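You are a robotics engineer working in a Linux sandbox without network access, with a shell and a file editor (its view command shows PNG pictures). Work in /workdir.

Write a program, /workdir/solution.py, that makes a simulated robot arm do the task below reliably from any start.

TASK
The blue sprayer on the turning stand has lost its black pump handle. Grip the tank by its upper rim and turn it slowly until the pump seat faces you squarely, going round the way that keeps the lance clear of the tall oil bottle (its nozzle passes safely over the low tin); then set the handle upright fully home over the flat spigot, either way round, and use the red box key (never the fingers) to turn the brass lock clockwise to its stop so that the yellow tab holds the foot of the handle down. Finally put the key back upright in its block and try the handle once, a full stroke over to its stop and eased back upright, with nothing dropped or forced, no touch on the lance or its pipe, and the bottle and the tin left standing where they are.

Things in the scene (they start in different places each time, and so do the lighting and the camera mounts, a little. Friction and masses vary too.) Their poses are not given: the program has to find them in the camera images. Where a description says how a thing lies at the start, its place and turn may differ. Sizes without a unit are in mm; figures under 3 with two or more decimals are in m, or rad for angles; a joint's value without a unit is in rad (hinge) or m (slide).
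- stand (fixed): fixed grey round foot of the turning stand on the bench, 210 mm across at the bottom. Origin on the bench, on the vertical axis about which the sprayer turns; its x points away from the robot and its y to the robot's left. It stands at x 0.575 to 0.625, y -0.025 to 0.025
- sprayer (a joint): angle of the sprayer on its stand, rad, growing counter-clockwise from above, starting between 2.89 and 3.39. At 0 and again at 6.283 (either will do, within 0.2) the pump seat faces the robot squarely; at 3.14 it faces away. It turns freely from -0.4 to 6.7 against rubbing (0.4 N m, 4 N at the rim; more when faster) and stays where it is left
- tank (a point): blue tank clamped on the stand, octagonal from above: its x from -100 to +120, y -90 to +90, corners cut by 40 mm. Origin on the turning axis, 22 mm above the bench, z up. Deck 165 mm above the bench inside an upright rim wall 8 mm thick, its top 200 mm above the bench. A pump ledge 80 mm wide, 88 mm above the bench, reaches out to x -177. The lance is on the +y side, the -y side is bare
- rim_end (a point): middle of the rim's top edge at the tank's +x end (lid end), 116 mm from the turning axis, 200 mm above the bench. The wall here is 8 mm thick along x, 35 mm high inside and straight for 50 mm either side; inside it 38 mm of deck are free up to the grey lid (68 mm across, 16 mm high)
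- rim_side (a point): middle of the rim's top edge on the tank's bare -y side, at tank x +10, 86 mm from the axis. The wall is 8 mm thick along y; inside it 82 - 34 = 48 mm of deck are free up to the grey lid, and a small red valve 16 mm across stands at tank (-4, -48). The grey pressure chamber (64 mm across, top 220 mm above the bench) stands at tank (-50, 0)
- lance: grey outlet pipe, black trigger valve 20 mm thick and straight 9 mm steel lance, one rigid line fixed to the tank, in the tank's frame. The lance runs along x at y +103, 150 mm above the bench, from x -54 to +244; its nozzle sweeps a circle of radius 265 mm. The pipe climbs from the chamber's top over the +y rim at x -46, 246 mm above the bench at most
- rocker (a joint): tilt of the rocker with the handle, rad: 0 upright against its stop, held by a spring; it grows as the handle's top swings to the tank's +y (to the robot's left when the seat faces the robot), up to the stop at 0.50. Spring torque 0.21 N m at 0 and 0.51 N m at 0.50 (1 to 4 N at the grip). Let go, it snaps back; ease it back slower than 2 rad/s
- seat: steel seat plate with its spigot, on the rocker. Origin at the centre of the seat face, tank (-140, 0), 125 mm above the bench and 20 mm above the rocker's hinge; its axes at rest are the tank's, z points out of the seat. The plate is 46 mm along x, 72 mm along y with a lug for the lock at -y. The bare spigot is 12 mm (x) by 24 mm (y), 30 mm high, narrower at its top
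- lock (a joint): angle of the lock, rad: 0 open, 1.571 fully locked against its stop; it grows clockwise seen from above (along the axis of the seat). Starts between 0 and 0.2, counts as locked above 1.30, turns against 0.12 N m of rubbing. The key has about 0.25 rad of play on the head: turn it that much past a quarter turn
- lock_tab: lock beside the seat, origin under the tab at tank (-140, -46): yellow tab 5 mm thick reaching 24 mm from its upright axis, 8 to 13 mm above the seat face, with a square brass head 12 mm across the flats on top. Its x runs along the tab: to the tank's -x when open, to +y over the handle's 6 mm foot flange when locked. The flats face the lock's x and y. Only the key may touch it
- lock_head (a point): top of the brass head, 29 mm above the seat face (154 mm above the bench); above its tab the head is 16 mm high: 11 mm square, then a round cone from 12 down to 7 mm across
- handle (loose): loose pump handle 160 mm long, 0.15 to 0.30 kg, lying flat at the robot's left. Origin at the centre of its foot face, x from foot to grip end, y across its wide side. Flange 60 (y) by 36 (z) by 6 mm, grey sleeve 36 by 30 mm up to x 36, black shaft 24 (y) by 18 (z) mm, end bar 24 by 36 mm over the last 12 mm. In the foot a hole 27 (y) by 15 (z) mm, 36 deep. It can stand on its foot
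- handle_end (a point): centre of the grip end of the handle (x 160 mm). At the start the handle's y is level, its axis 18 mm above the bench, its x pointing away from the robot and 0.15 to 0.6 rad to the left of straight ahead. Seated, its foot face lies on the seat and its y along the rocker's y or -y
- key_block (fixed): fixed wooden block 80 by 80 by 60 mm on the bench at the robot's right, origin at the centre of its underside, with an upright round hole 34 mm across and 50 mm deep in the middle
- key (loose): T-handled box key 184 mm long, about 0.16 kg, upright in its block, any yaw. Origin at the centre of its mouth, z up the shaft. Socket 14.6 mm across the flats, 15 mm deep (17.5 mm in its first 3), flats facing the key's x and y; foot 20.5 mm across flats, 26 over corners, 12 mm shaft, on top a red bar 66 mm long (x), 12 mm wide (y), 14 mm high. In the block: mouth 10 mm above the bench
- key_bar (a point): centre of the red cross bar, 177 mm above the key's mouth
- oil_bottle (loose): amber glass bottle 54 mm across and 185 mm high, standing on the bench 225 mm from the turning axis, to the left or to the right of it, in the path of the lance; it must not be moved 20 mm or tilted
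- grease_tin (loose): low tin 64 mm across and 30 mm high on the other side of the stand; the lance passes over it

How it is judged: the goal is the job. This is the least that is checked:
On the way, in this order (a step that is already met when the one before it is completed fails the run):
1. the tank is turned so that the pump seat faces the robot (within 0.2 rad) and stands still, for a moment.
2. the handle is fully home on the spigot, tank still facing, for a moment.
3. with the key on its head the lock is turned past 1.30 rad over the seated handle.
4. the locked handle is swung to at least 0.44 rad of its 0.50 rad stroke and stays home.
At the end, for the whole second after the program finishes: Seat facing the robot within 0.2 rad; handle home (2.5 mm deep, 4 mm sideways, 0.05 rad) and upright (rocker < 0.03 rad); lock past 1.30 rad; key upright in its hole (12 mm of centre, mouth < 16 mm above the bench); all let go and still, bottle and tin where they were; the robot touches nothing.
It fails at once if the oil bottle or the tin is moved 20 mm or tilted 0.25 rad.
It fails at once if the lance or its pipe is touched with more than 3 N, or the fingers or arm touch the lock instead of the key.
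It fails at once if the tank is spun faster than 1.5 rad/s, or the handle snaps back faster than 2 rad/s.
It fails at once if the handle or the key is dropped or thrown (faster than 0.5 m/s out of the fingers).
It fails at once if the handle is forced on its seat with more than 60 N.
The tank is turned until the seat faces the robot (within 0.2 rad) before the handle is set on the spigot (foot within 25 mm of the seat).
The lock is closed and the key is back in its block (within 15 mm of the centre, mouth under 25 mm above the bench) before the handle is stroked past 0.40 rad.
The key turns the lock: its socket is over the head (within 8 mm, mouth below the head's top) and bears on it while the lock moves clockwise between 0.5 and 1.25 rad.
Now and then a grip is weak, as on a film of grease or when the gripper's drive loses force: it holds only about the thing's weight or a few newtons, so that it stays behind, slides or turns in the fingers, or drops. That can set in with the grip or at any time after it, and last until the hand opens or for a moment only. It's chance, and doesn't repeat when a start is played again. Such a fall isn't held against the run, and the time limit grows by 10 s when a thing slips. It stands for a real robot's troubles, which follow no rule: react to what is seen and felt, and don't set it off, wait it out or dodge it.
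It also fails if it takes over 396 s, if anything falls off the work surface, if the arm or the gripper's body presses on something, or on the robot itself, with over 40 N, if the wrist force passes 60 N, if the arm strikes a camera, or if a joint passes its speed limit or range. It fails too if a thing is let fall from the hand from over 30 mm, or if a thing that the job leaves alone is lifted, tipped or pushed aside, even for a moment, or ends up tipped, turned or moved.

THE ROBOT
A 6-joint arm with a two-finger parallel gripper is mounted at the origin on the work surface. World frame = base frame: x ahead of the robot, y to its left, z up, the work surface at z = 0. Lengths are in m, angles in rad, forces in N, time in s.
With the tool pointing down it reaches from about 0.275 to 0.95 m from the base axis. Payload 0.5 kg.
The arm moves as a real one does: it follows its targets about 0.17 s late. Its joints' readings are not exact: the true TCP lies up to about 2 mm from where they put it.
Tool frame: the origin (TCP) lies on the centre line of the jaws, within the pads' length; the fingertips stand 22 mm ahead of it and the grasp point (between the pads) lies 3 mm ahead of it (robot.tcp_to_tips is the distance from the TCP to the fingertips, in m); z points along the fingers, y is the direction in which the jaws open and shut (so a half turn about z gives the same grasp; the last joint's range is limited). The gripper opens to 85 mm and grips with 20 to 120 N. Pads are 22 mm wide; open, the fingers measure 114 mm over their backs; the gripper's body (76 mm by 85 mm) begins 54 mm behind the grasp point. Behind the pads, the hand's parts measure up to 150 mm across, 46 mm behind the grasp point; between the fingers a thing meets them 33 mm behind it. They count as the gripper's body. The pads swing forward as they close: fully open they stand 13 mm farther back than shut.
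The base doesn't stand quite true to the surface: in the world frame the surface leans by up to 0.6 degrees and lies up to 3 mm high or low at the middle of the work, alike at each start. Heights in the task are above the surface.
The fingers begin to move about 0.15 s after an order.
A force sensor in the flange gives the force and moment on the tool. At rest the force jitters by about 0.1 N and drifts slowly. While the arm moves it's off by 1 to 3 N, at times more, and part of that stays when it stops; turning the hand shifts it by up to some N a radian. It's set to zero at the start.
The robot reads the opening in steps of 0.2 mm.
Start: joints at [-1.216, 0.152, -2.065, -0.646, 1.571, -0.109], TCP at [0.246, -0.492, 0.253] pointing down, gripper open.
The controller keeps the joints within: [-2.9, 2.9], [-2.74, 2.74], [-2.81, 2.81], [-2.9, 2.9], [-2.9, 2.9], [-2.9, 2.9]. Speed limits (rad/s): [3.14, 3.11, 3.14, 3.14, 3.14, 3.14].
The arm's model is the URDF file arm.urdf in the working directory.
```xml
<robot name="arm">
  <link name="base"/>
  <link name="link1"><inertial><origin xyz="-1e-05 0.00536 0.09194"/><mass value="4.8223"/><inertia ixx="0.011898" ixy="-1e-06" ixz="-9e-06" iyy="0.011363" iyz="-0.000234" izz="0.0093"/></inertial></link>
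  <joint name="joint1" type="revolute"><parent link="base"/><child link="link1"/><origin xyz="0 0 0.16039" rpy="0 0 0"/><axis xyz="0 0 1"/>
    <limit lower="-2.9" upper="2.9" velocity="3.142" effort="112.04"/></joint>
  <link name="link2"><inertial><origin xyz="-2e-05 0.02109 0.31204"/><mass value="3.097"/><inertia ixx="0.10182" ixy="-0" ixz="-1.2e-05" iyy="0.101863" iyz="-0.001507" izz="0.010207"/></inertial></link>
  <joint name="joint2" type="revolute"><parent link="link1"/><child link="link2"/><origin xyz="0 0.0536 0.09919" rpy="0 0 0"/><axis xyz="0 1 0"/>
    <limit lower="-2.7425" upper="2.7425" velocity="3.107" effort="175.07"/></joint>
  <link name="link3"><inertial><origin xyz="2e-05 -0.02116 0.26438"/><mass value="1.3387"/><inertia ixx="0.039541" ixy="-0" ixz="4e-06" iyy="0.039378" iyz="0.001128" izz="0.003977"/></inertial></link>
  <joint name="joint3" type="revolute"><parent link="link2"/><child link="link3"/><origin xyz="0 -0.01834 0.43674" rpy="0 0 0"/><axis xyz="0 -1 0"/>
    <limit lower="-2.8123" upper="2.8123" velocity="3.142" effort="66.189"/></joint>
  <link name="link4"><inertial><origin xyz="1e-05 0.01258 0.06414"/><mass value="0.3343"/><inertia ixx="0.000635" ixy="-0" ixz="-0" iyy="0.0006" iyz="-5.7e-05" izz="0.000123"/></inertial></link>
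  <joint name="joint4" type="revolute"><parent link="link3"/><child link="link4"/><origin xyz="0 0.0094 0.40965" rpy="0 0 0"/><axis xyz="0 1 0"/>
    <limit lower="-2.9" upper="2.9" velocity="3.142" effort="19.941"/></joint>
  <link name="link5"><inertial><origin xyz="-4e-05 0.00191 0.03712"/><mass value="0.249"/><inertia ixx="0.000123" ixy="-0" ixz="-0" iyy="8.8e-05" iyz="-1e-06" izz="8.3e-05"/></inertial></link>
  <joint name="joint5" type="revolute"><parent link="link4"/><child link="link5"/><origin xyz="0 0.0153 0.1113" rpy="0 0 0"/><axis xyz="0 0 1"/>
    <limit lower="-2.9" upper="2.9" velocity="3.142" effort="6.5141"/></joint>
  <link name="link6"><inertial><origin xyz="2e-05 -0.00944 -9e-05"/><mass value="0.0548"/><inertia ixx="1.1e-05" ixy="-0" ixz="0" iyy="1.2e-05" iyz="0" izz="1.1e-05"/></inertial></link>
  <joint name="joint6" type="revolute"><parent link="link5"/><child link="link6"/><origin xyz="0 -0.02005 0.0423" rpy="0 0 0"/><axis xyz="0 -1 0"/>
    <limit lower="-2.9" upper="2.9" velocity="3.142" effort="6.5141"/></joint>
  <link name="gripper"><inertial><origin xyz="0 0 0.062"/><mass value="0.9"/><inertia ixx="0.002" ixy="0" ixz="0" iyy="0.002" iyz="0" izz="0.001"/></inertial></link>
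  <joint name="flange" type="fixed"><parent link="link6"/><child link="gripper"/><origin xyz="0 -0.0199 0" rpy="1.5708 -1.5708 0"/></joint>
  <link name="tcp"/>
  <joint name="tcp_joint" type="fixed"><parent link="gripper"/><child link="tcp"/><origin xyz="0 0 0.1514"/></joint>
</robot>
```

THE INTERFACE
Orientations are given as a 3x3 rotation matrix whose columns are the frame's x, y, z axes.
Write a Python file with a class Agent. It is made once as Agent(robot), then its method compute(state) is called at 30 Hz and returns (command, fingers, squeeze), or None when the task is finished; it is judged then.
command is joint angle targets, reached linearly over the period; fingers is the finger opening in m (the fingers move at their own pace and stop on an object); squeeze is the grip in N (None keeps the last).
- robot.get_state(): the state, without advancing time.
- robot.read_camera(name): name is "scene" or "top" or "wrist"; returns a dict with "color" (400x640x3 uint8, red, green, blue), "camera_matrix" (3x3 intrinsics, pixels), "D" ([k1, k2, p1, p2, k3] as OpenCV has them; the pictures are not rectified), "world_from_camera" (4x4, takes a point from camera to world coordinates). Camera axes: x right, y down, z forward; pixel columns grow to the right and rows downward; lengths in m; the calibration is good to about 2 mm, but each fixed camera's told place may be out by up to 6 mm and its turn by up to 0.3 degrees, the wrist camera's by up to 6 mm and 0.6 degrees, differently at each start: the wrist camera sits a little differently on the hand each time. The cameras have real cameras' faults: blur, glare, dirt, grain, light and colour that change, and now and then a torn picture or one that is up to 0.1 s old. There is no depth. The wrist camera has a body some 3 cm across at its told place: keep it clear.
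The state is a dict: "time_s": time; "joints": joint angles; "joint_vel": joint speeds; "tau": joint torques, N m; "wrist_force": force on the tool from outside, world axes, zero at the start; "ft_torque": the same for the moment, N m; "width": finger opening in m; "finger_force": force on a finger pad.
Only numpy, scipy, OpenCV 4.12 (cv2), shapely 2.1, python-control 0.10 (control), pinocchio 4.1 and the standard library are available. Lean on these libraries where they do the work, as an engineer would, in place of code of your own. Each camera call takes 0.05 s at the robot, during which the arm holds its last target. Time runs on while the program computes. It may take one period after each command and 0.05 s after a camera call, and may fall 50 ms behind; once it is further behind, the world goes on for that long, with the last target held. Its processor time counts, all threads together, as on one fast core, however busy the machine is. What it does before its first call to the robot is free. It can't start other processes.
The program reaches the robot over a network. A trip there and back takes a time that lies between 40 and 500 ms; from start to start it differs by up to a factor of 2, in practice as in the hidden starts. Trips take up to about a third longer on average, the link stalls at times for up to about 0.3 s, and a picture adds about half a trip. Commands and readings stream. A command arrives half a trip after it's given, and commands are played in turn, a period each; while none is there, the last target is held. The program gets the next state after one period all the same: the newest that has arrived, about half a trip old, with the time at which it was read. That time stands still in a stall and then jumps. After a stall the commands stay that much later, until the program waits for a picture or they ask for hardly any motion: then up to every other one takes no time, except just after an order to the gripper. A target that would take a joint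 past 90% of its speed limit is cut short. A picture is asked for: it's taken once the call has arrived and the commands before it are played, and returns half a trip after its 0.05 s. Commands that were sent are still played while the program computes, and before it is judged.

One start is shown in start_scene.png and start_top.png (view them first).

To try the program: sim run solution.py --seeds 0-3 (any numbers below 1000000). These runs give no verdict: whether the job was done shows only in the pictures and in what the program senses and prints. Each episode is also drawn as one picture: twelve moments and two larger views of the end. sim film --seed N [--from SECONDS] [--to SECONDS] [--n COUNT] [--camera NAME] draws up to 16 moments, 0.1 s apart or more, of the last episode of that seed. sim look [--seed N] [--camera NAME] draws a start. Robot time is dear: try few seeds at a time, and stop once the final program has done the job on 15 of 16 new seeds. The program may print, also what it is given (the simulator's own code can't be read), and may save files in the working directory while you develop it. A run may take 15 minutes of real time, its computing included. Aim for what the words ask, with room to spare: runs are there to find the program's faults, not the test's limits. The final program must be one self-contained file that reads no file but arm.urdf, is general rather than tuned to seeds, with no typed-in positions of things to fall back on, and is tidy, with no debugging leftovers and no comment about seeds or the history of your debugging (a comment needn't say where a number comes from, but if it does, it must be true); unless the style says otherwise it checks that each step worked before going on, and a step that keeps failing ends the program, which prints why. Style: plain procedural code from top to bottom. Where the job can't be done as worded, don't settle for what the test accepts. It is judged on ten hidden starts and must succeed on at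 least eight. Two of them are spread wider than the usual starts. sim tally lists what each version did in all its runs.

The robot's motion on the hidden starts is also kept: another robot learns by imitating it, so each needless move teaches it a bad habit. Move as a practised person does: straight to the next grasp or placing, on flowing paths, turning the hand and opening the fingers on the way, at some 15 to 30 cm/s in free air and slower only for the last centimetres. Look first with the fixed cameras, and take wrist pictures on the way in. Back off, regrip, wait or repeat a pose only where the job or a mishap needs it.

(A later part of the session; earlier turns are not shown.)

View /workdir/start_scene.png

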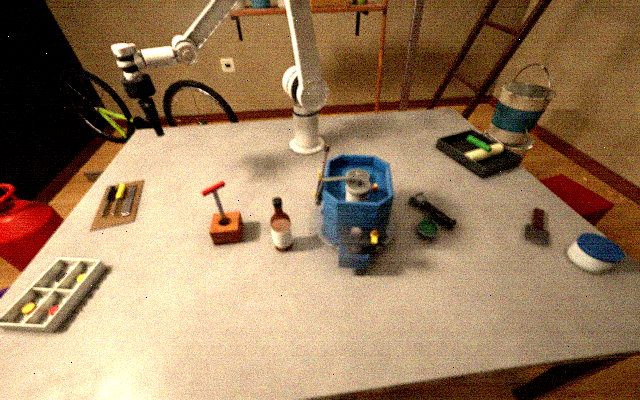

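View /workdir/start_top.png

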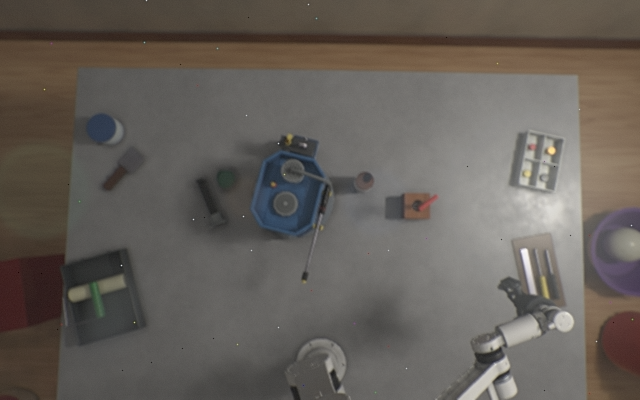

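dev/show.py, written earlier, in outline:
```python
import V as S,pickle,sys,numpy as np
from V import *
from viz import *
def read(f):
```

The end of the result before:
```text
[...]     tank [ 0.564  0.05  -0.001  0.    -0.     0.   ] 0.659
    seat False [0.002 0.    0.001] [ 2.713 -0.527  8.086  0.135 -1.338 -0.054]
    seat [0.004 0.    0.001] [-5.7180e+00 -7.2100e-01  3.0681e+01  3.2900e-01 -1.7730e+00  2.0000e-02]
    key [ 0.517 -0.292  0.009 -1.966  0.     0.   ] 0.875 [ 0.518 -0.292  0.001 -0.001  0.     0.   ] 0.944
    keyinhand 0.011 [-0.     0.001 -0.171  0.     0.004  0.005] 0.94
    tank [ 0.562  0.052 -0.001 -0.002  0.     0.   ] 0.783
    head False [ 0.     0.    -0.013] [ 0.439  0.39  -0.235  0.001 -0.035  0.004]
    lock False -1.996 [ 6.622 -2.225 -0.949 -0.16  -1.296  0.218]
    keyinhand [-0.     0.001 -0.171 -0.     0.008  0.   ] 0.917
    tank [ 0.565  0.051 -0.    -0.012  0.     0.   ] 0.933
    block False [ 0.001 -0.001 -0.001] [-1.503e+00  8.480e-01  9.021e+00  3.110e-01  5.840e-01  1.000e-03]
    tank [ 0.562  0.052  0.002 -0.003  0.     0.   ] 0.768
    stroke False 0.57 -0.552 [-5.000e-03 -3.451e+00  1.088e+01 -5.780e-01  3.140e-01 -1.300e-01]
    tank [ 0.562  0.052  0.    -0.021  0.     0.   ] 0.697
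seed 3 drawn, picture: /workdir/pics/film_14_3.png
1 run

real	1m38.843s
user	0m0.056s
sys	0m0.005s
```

```bash
cd /workdir/dev; python show.py ../data/r_1799216001_6790.pkl
```

View /workdir/pics/views.png

View /workdir/pics/plot.png

View /workdir/pics/film_14_3.png

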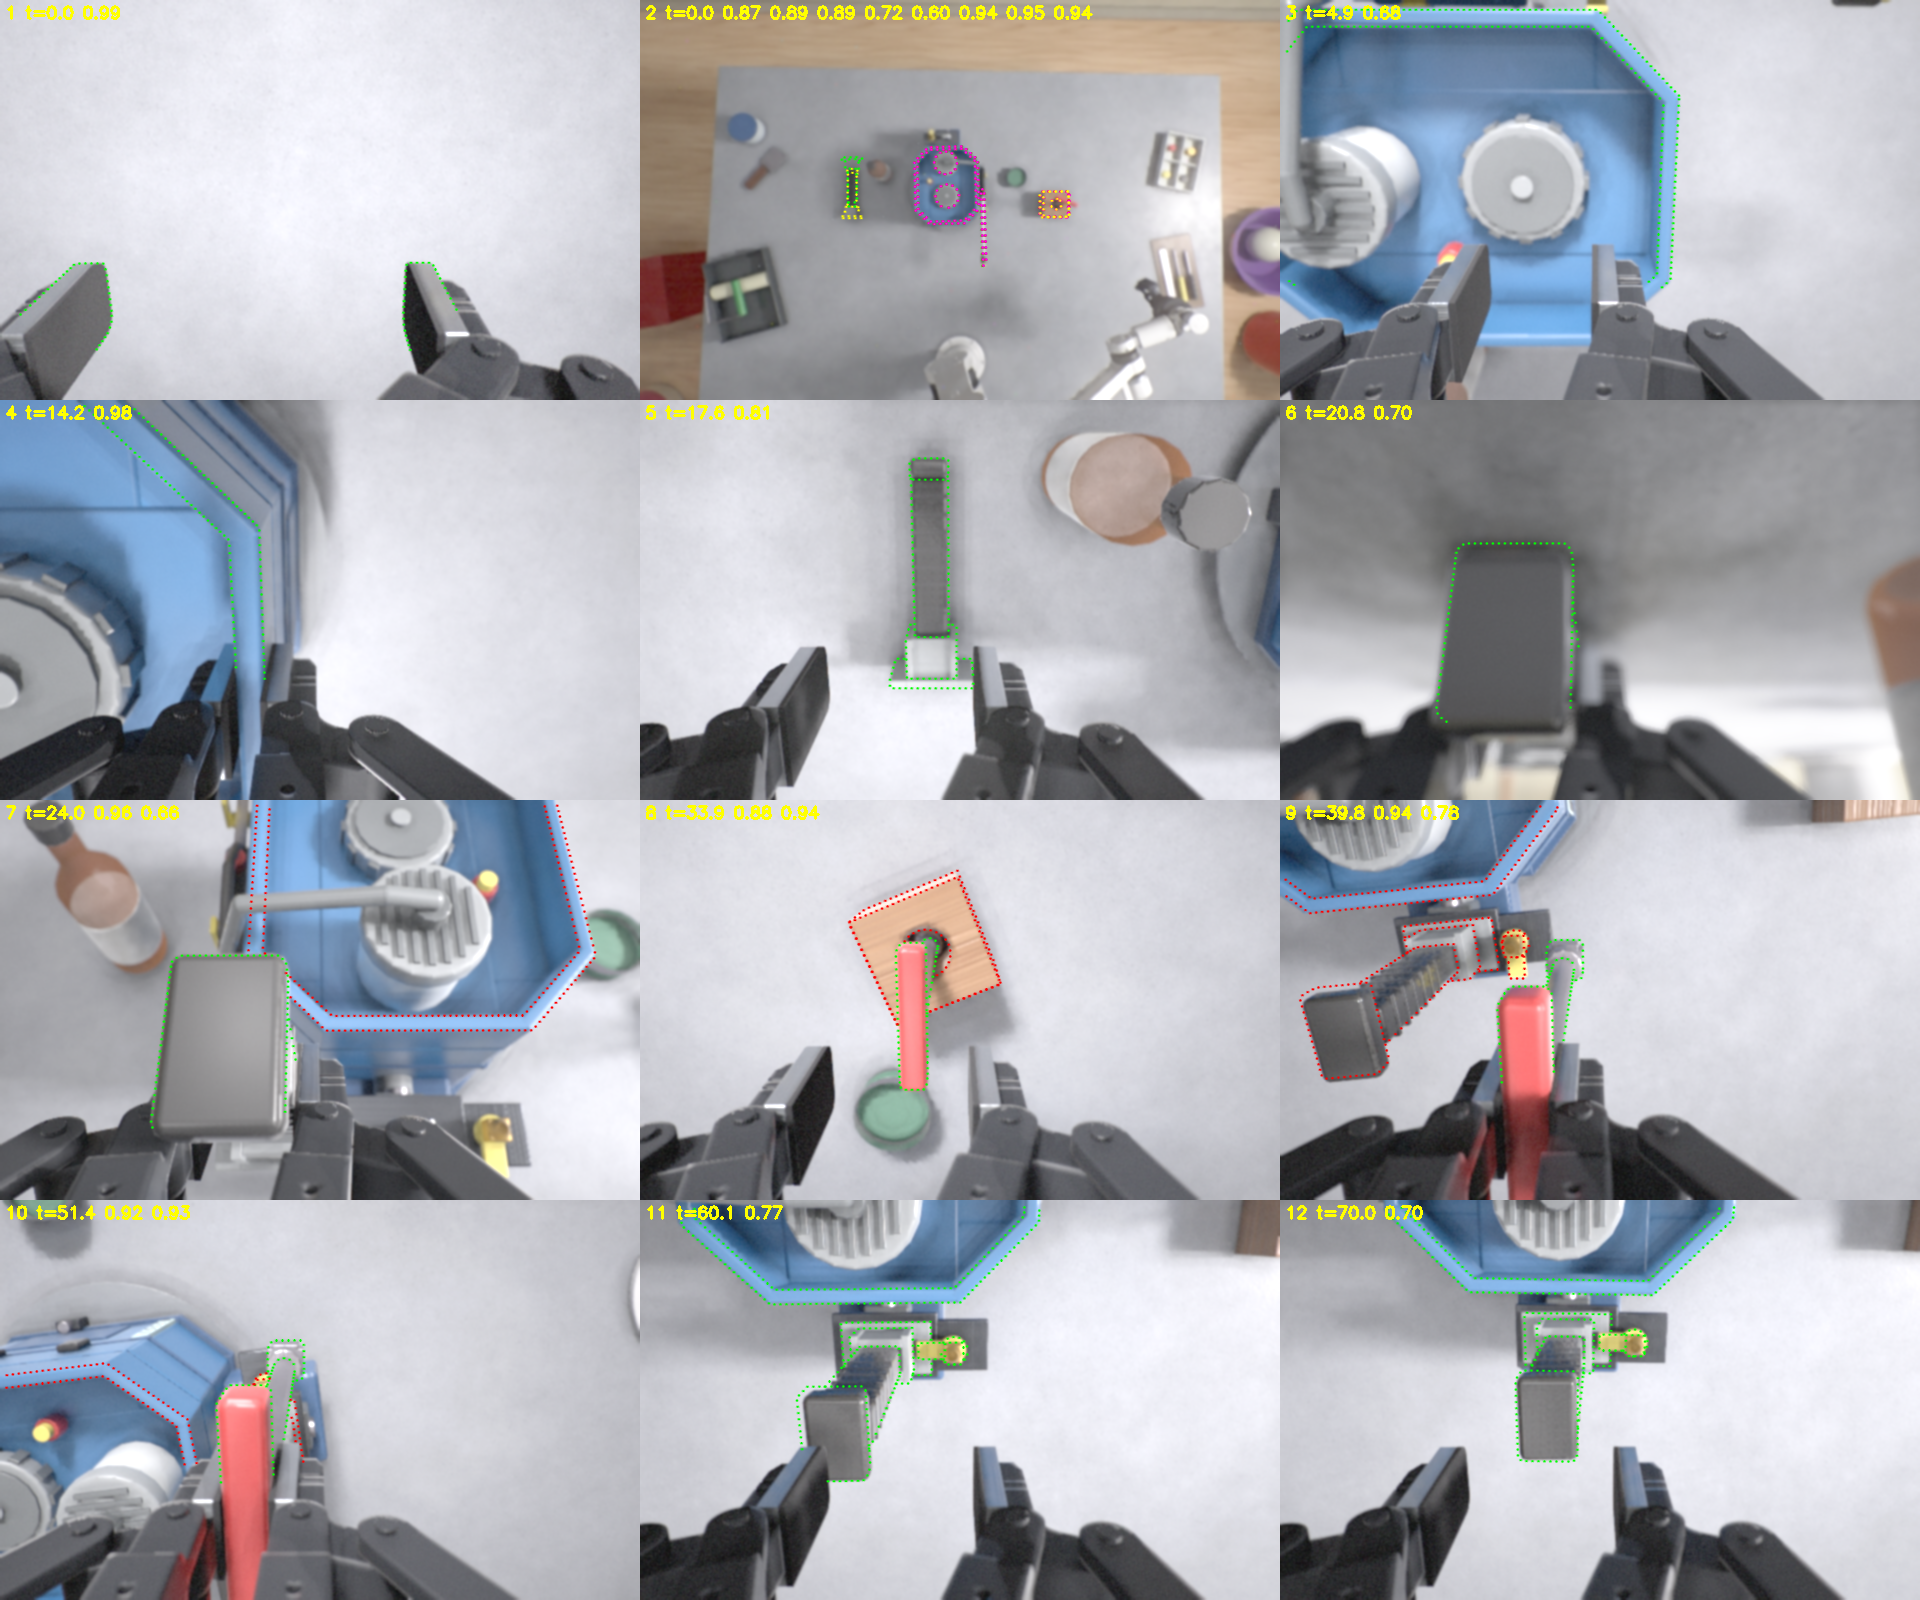

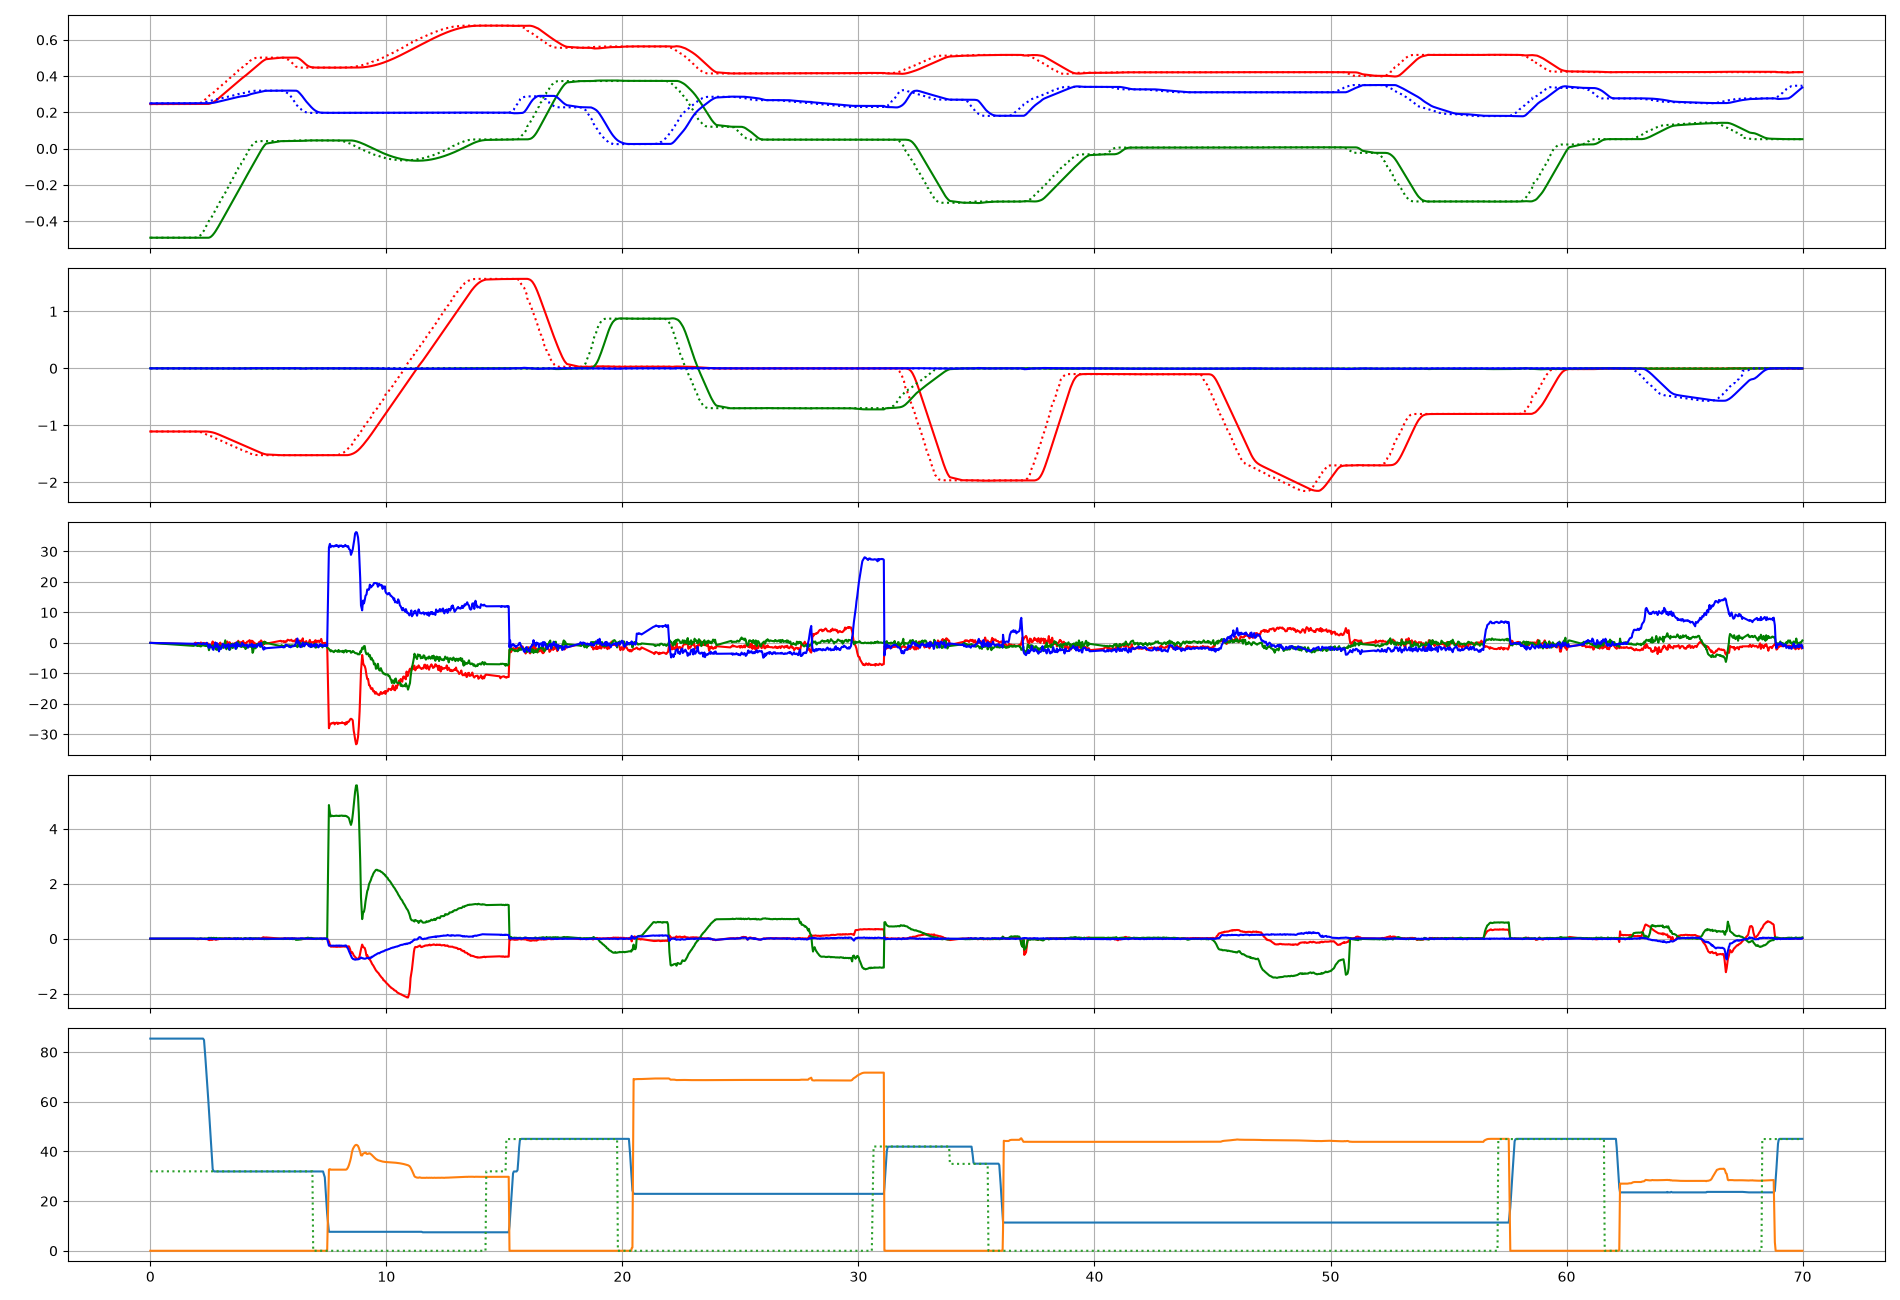

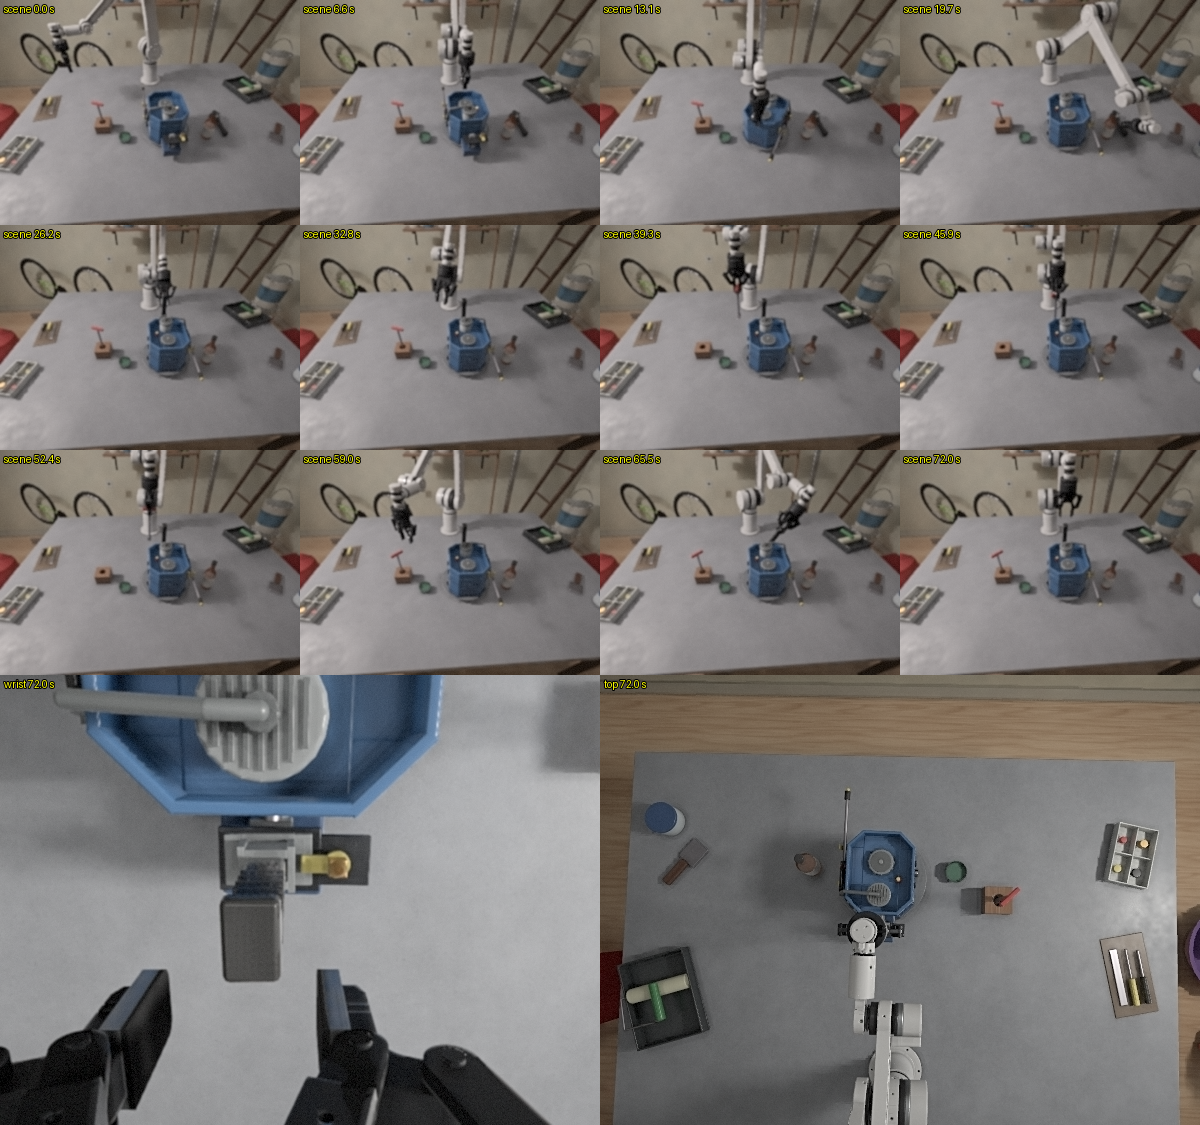

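```bash
cd /workdir/dev; cat > t6.py <<'E'
from show import *
np.set_printoptions(precision=3,suppress=True,linewidth=190)
L=read(sys.argv[1]); T=[x for x in L if x[0]=='tick' and x[2] is not None]
for x in T:
    t=x[1]['time_s']
    if 7.3<t<8.3 or 30.5<t<30.7: print(round(t,2),(coords(hand_pose(x[1]['joints']))-coords(x[3]))*1e3,(x[1]['joints']-x[2][0])*1e3,x[1]['wrist_force'].round(1),x[1]['width'],round(x[1]['finger_force']))
for x in L:
    if x[0]=='fit' and x[9] is not None and len(x[2])>=4 and x[2][0].points[:,2].min()>.19: print(x[1],coords(x[7][0])*1e3,apply(inv(x[9])@x[7][0],[.116,0,.2])*1e3)
plot(L,44,69)
E
python t6.py ../data/r_1799216001_6790.pkl
```

View /workdir/pics/plot.png

```text
7.32 [ 0.256  0.001  0.885  0.008 -0.046  0.633] [ 0.018 -1.624  1.145  2.134  0.005  0.01 ] [-0.2 -0.8 -1.1] 0.031948 0
7.32 [ 0.256  0.001  0.885  0.008 -0.046  0.633] [ 0.018 -1.624  1.145  2.134  0.005  0.01 ] [-0.2 -0.8 -1.1] 0.031948 0
7.39 [ 0.321  0.001  0.806 -0.001 -0.089  1.243] [ 0.021 -1.322  0.837  0.912  0.011  0.021] [-0.  -1.  -0.6] 0.029595999999999997 0
7.41 [ 0.317  0.001  0.784  0.031 -0.098  1.283] [ 0.023 -1.279  0.778  0.77   0.005 -0.008] [ 0.  -0.8 -1. ] 0.027243999999999997 0
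7.44 [ 0.309  0.001  0.747  0.016 -0.09   1.347] [ 0.016 -1.211  0.681  0.542  0.018 -0.   ] [-0.4 -0.9 -0.9] 0.022344 0
7.46 [ 0.295 -0.006  0.721  0.002 -0.089  1.331] [ 0.001 -1.177  0.631  0.474  0.018 -0.001] [-0.5 -1.1 -1.1] 0.019992 0
7.49 [ 0.267  0.013  0.647  0.026 -0.071  1.238] [ 0.036 -1.051  0.547  0.358  0.029  0.009] [-0.2 -1.5 -1. ] 0.014896 0
7.57 [-0.012 -0.017  0.502 -0.914 -0.411  0.849] [ 0.111 -1.279 -0.022  0.378 -0.342  1.024] [-28.   -2.   31.3] 0.007644 33
7.61 [-0.008 -0.017  0.488 -0.808 -0.638  0.927] [ 0.208 -1.229 -0.072  0.183 -0.562  1.015] [-26.8  -2.5  32.5] 0.007644 33
7.64 [-0.01  -0.008  0.488 -0.769 -0.656  0.935] [ 0.234 -1.23  -0.079  0.167 -0.58   1.002] [-26.6  -2.8  31.4] 0.007644 33
7.67 [-0.02  -0.009  0.487 -0.755 -0.679  0.927] [ 0.242 -1.249 -0.098  0.173 -0.604  0.997] [-26.4  -2.4  31.8] 0.007644 33
7.7 [-0.023 -0.004  0.475 -0.811 -0.674  0.904] [ 0.251 -1.223 -0.103  0.166 -0.6    1.061] [-26.4  -2.7  31.9] 0.007644 33
7.74 [-0.012  0.014  0.49  -0.915 -0.652  0.954] [ 0.281 -1.238 -0.088  0.147 -0.575  1.196] [-26.2  -2.8  31.7] 0.007644 33
7.78 [-0.007  0.038  0.494 -1.094 -0.676  0.963] [ 0.346 -1.228 -0.072  0.143 -0.598  1.439] [-26.2  -3.1  31.6] 0.007644 33
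7.81 [-0.02   0.08   0.495 -1.49  -0.66   0.945] [ 0.433 -1.252 -0.082  0.175 -0.583  1.921] [-26.8  -2.7  31.9] 0.007644 33
7.84 [-0.017  0.146  0.484 -2.125 -0.666  0.924] [ 0.585 -1.201 -0.058  0.169 -0.591  2.709] [-26.3  -2.5  31.8] 0.007644 33
7.88 [-0.034  0.261  0.484 -3.033 -0.672  0.929] [ 0.844 -1.212 -0.072  0.16  -0.597  3.877] [-26.3  -2.7  32.1] 0.007644 33
7.91 [-0.04   0.413  0.485 -4.378 -0.663  0.924] [ 1.181 -1.196 -0.045  0.177 -0.588  5.558] [-26.2  -2.8  31.9] 0.007644 33
7.94 [-0.049  0.625  0.489 -6.187 -0.653  0.944] [ 1.652 -1.18  -0.026  0.161 -0.577  7.838] [-26.6  -2.9  31.9] 0.007644 33
7.97 [-0.059  0.892  0.488 -8.583 -0.652  0.923] [ 2.252 -1.14   0.024  0.192 -0.577 10.834] [-26.2  -2.3  31.4] 0.007644 33
8.01 [ -0.075   1.25    0.493 -11.596  -0.654   0.952] [ 3.055 -1.109  0.058  0.166 -0.577 14.65 ] [-26.4  -2.9  31.7] 0.007644 33
8.02 [ -0.099   1.692   0.494 -15.375  -0.648   0.95 ] [ 4.041 -1.07   0.106  0.177 -0.57  19.416] [-26.4  -2.6  32. ] 0.007644 33
8.05 [ -0.144   2.213   0.492 -19.975  -0.677   0.935] [ 5.222 -1.05   0.126  0.19  -0.601 25.196] [-26.3  -2.8  31.9] 0.007644 33
8.09 [ -0.19    2.849   0.487 -25.46   -0.652   0.927] [ 6.635 -1.008  0.159  0.192 -0.576 32.094] [-26.3  -2.8  32. ] 0.007644 33
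8.12 [ -0.232   3.59    0.499 -31.877  -0.668   0.964] [ 8.302 -0.976  0.215  0.178 -0.59  40.178] [-26.1  -2.9  31.7] 0.007644 33
8.16 [ -0.32    4.437   0.483 -39.294  -0.672   0.915] [10.199 -0.955  0.207  0.197 -0.597 49.493] [-26.3  -2.6  31.5] 0.007644 33
8.19 [ -0.402   5.419   0.485 -47.692  -0.657   0.921] [12.389 -0.946  0.22   0.195 -0.582 60.081] [-26.3  -3.2  31.8] 0.007644 33
8.22 [ -0.511   6.519   0.49  -57.168  -0.661   0.933] [14.849 -0.984  0.19   0.191 -0.585 72.017] [-26.4  -2.7  31.7] 0.007644 33
8.26 [ -0.644   7.721   0.485 -67.724  -0.654   0.922] [17.53  -1.04   0.118  0.188 -0.579 85.253] [-26.8  -2.5  32.2] 0.007644 33
8.28 [ -0.803   9.071   0.489 -79.258  -0.653   0.933] [20.541 -1.155  0.004  0.178 -0.577 99.798] [-26.1  -2.4  31.9] 0.007644 33
30.52 [  2.034   0.098   6.054   0.561 -21.236  -0.117] [  0.029  -4.105   2.741 -14.382   0.817   0.099] [-7.3  0.2 27.4] 0.022932 72
30.53 [  2.035   0.092   6.043   0.541 -21.208  -0.126] [  0.025  -4.081   2.745 -14.374   0.796   0.111] [-7.1 -0.2 27.4] 0.022932 72
30.57 [  2.021   0.093   6.04    0.522 -21.207  -0.106] [  0.021  -4.076   2.71  -14.413   0.806   0.122] [-7.2  0.1 27.4] 0.022932 72
30.64 [  2.032   0.106   6.049   0.56  -21.236  -0.109] [  0.054  -4.078   2.738 -14.412   0.807   0.119] [-7.2 -0.1 27.3] 0.022932 72
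30.68 [  2.032   0.096   6.042   0.547 -21.223  -0.122] [  0.034  -4.055   2.735 -14.425   0.799   0.113] [-7.2  0.2 27.5] 0.022932 72
3 [  562.6      50.837     0.983 -3094.178     0.        0.   ] [  -7.178  -54.146 -119.176]
4 [562.274  49.057   1.621  -3.282   0.      0.   ] [-0.207  0.159  2.72 ]
7 [563.509  49.613  -0.504   0.228  -0.      0.   ] [ 146.075  -71.537 -236.69 ]
9 [561.901  51.779  -1.418  -2.109   0.      0.   ] [ 250.119  108.617 -142.2  ]
10 [565.008  51.     -0.135 -12.451   0.      0.   ] [-109.299  267.316 -150.39 ]
11 [561.962  51.683   1.867  -3.401   0.      0.   ] [ 252.24    32.239 -137.042]
12 [561.815  51.86    0.113 -20.903   0.      0.   ] [ 256.097   -1.909 -145.855]
```

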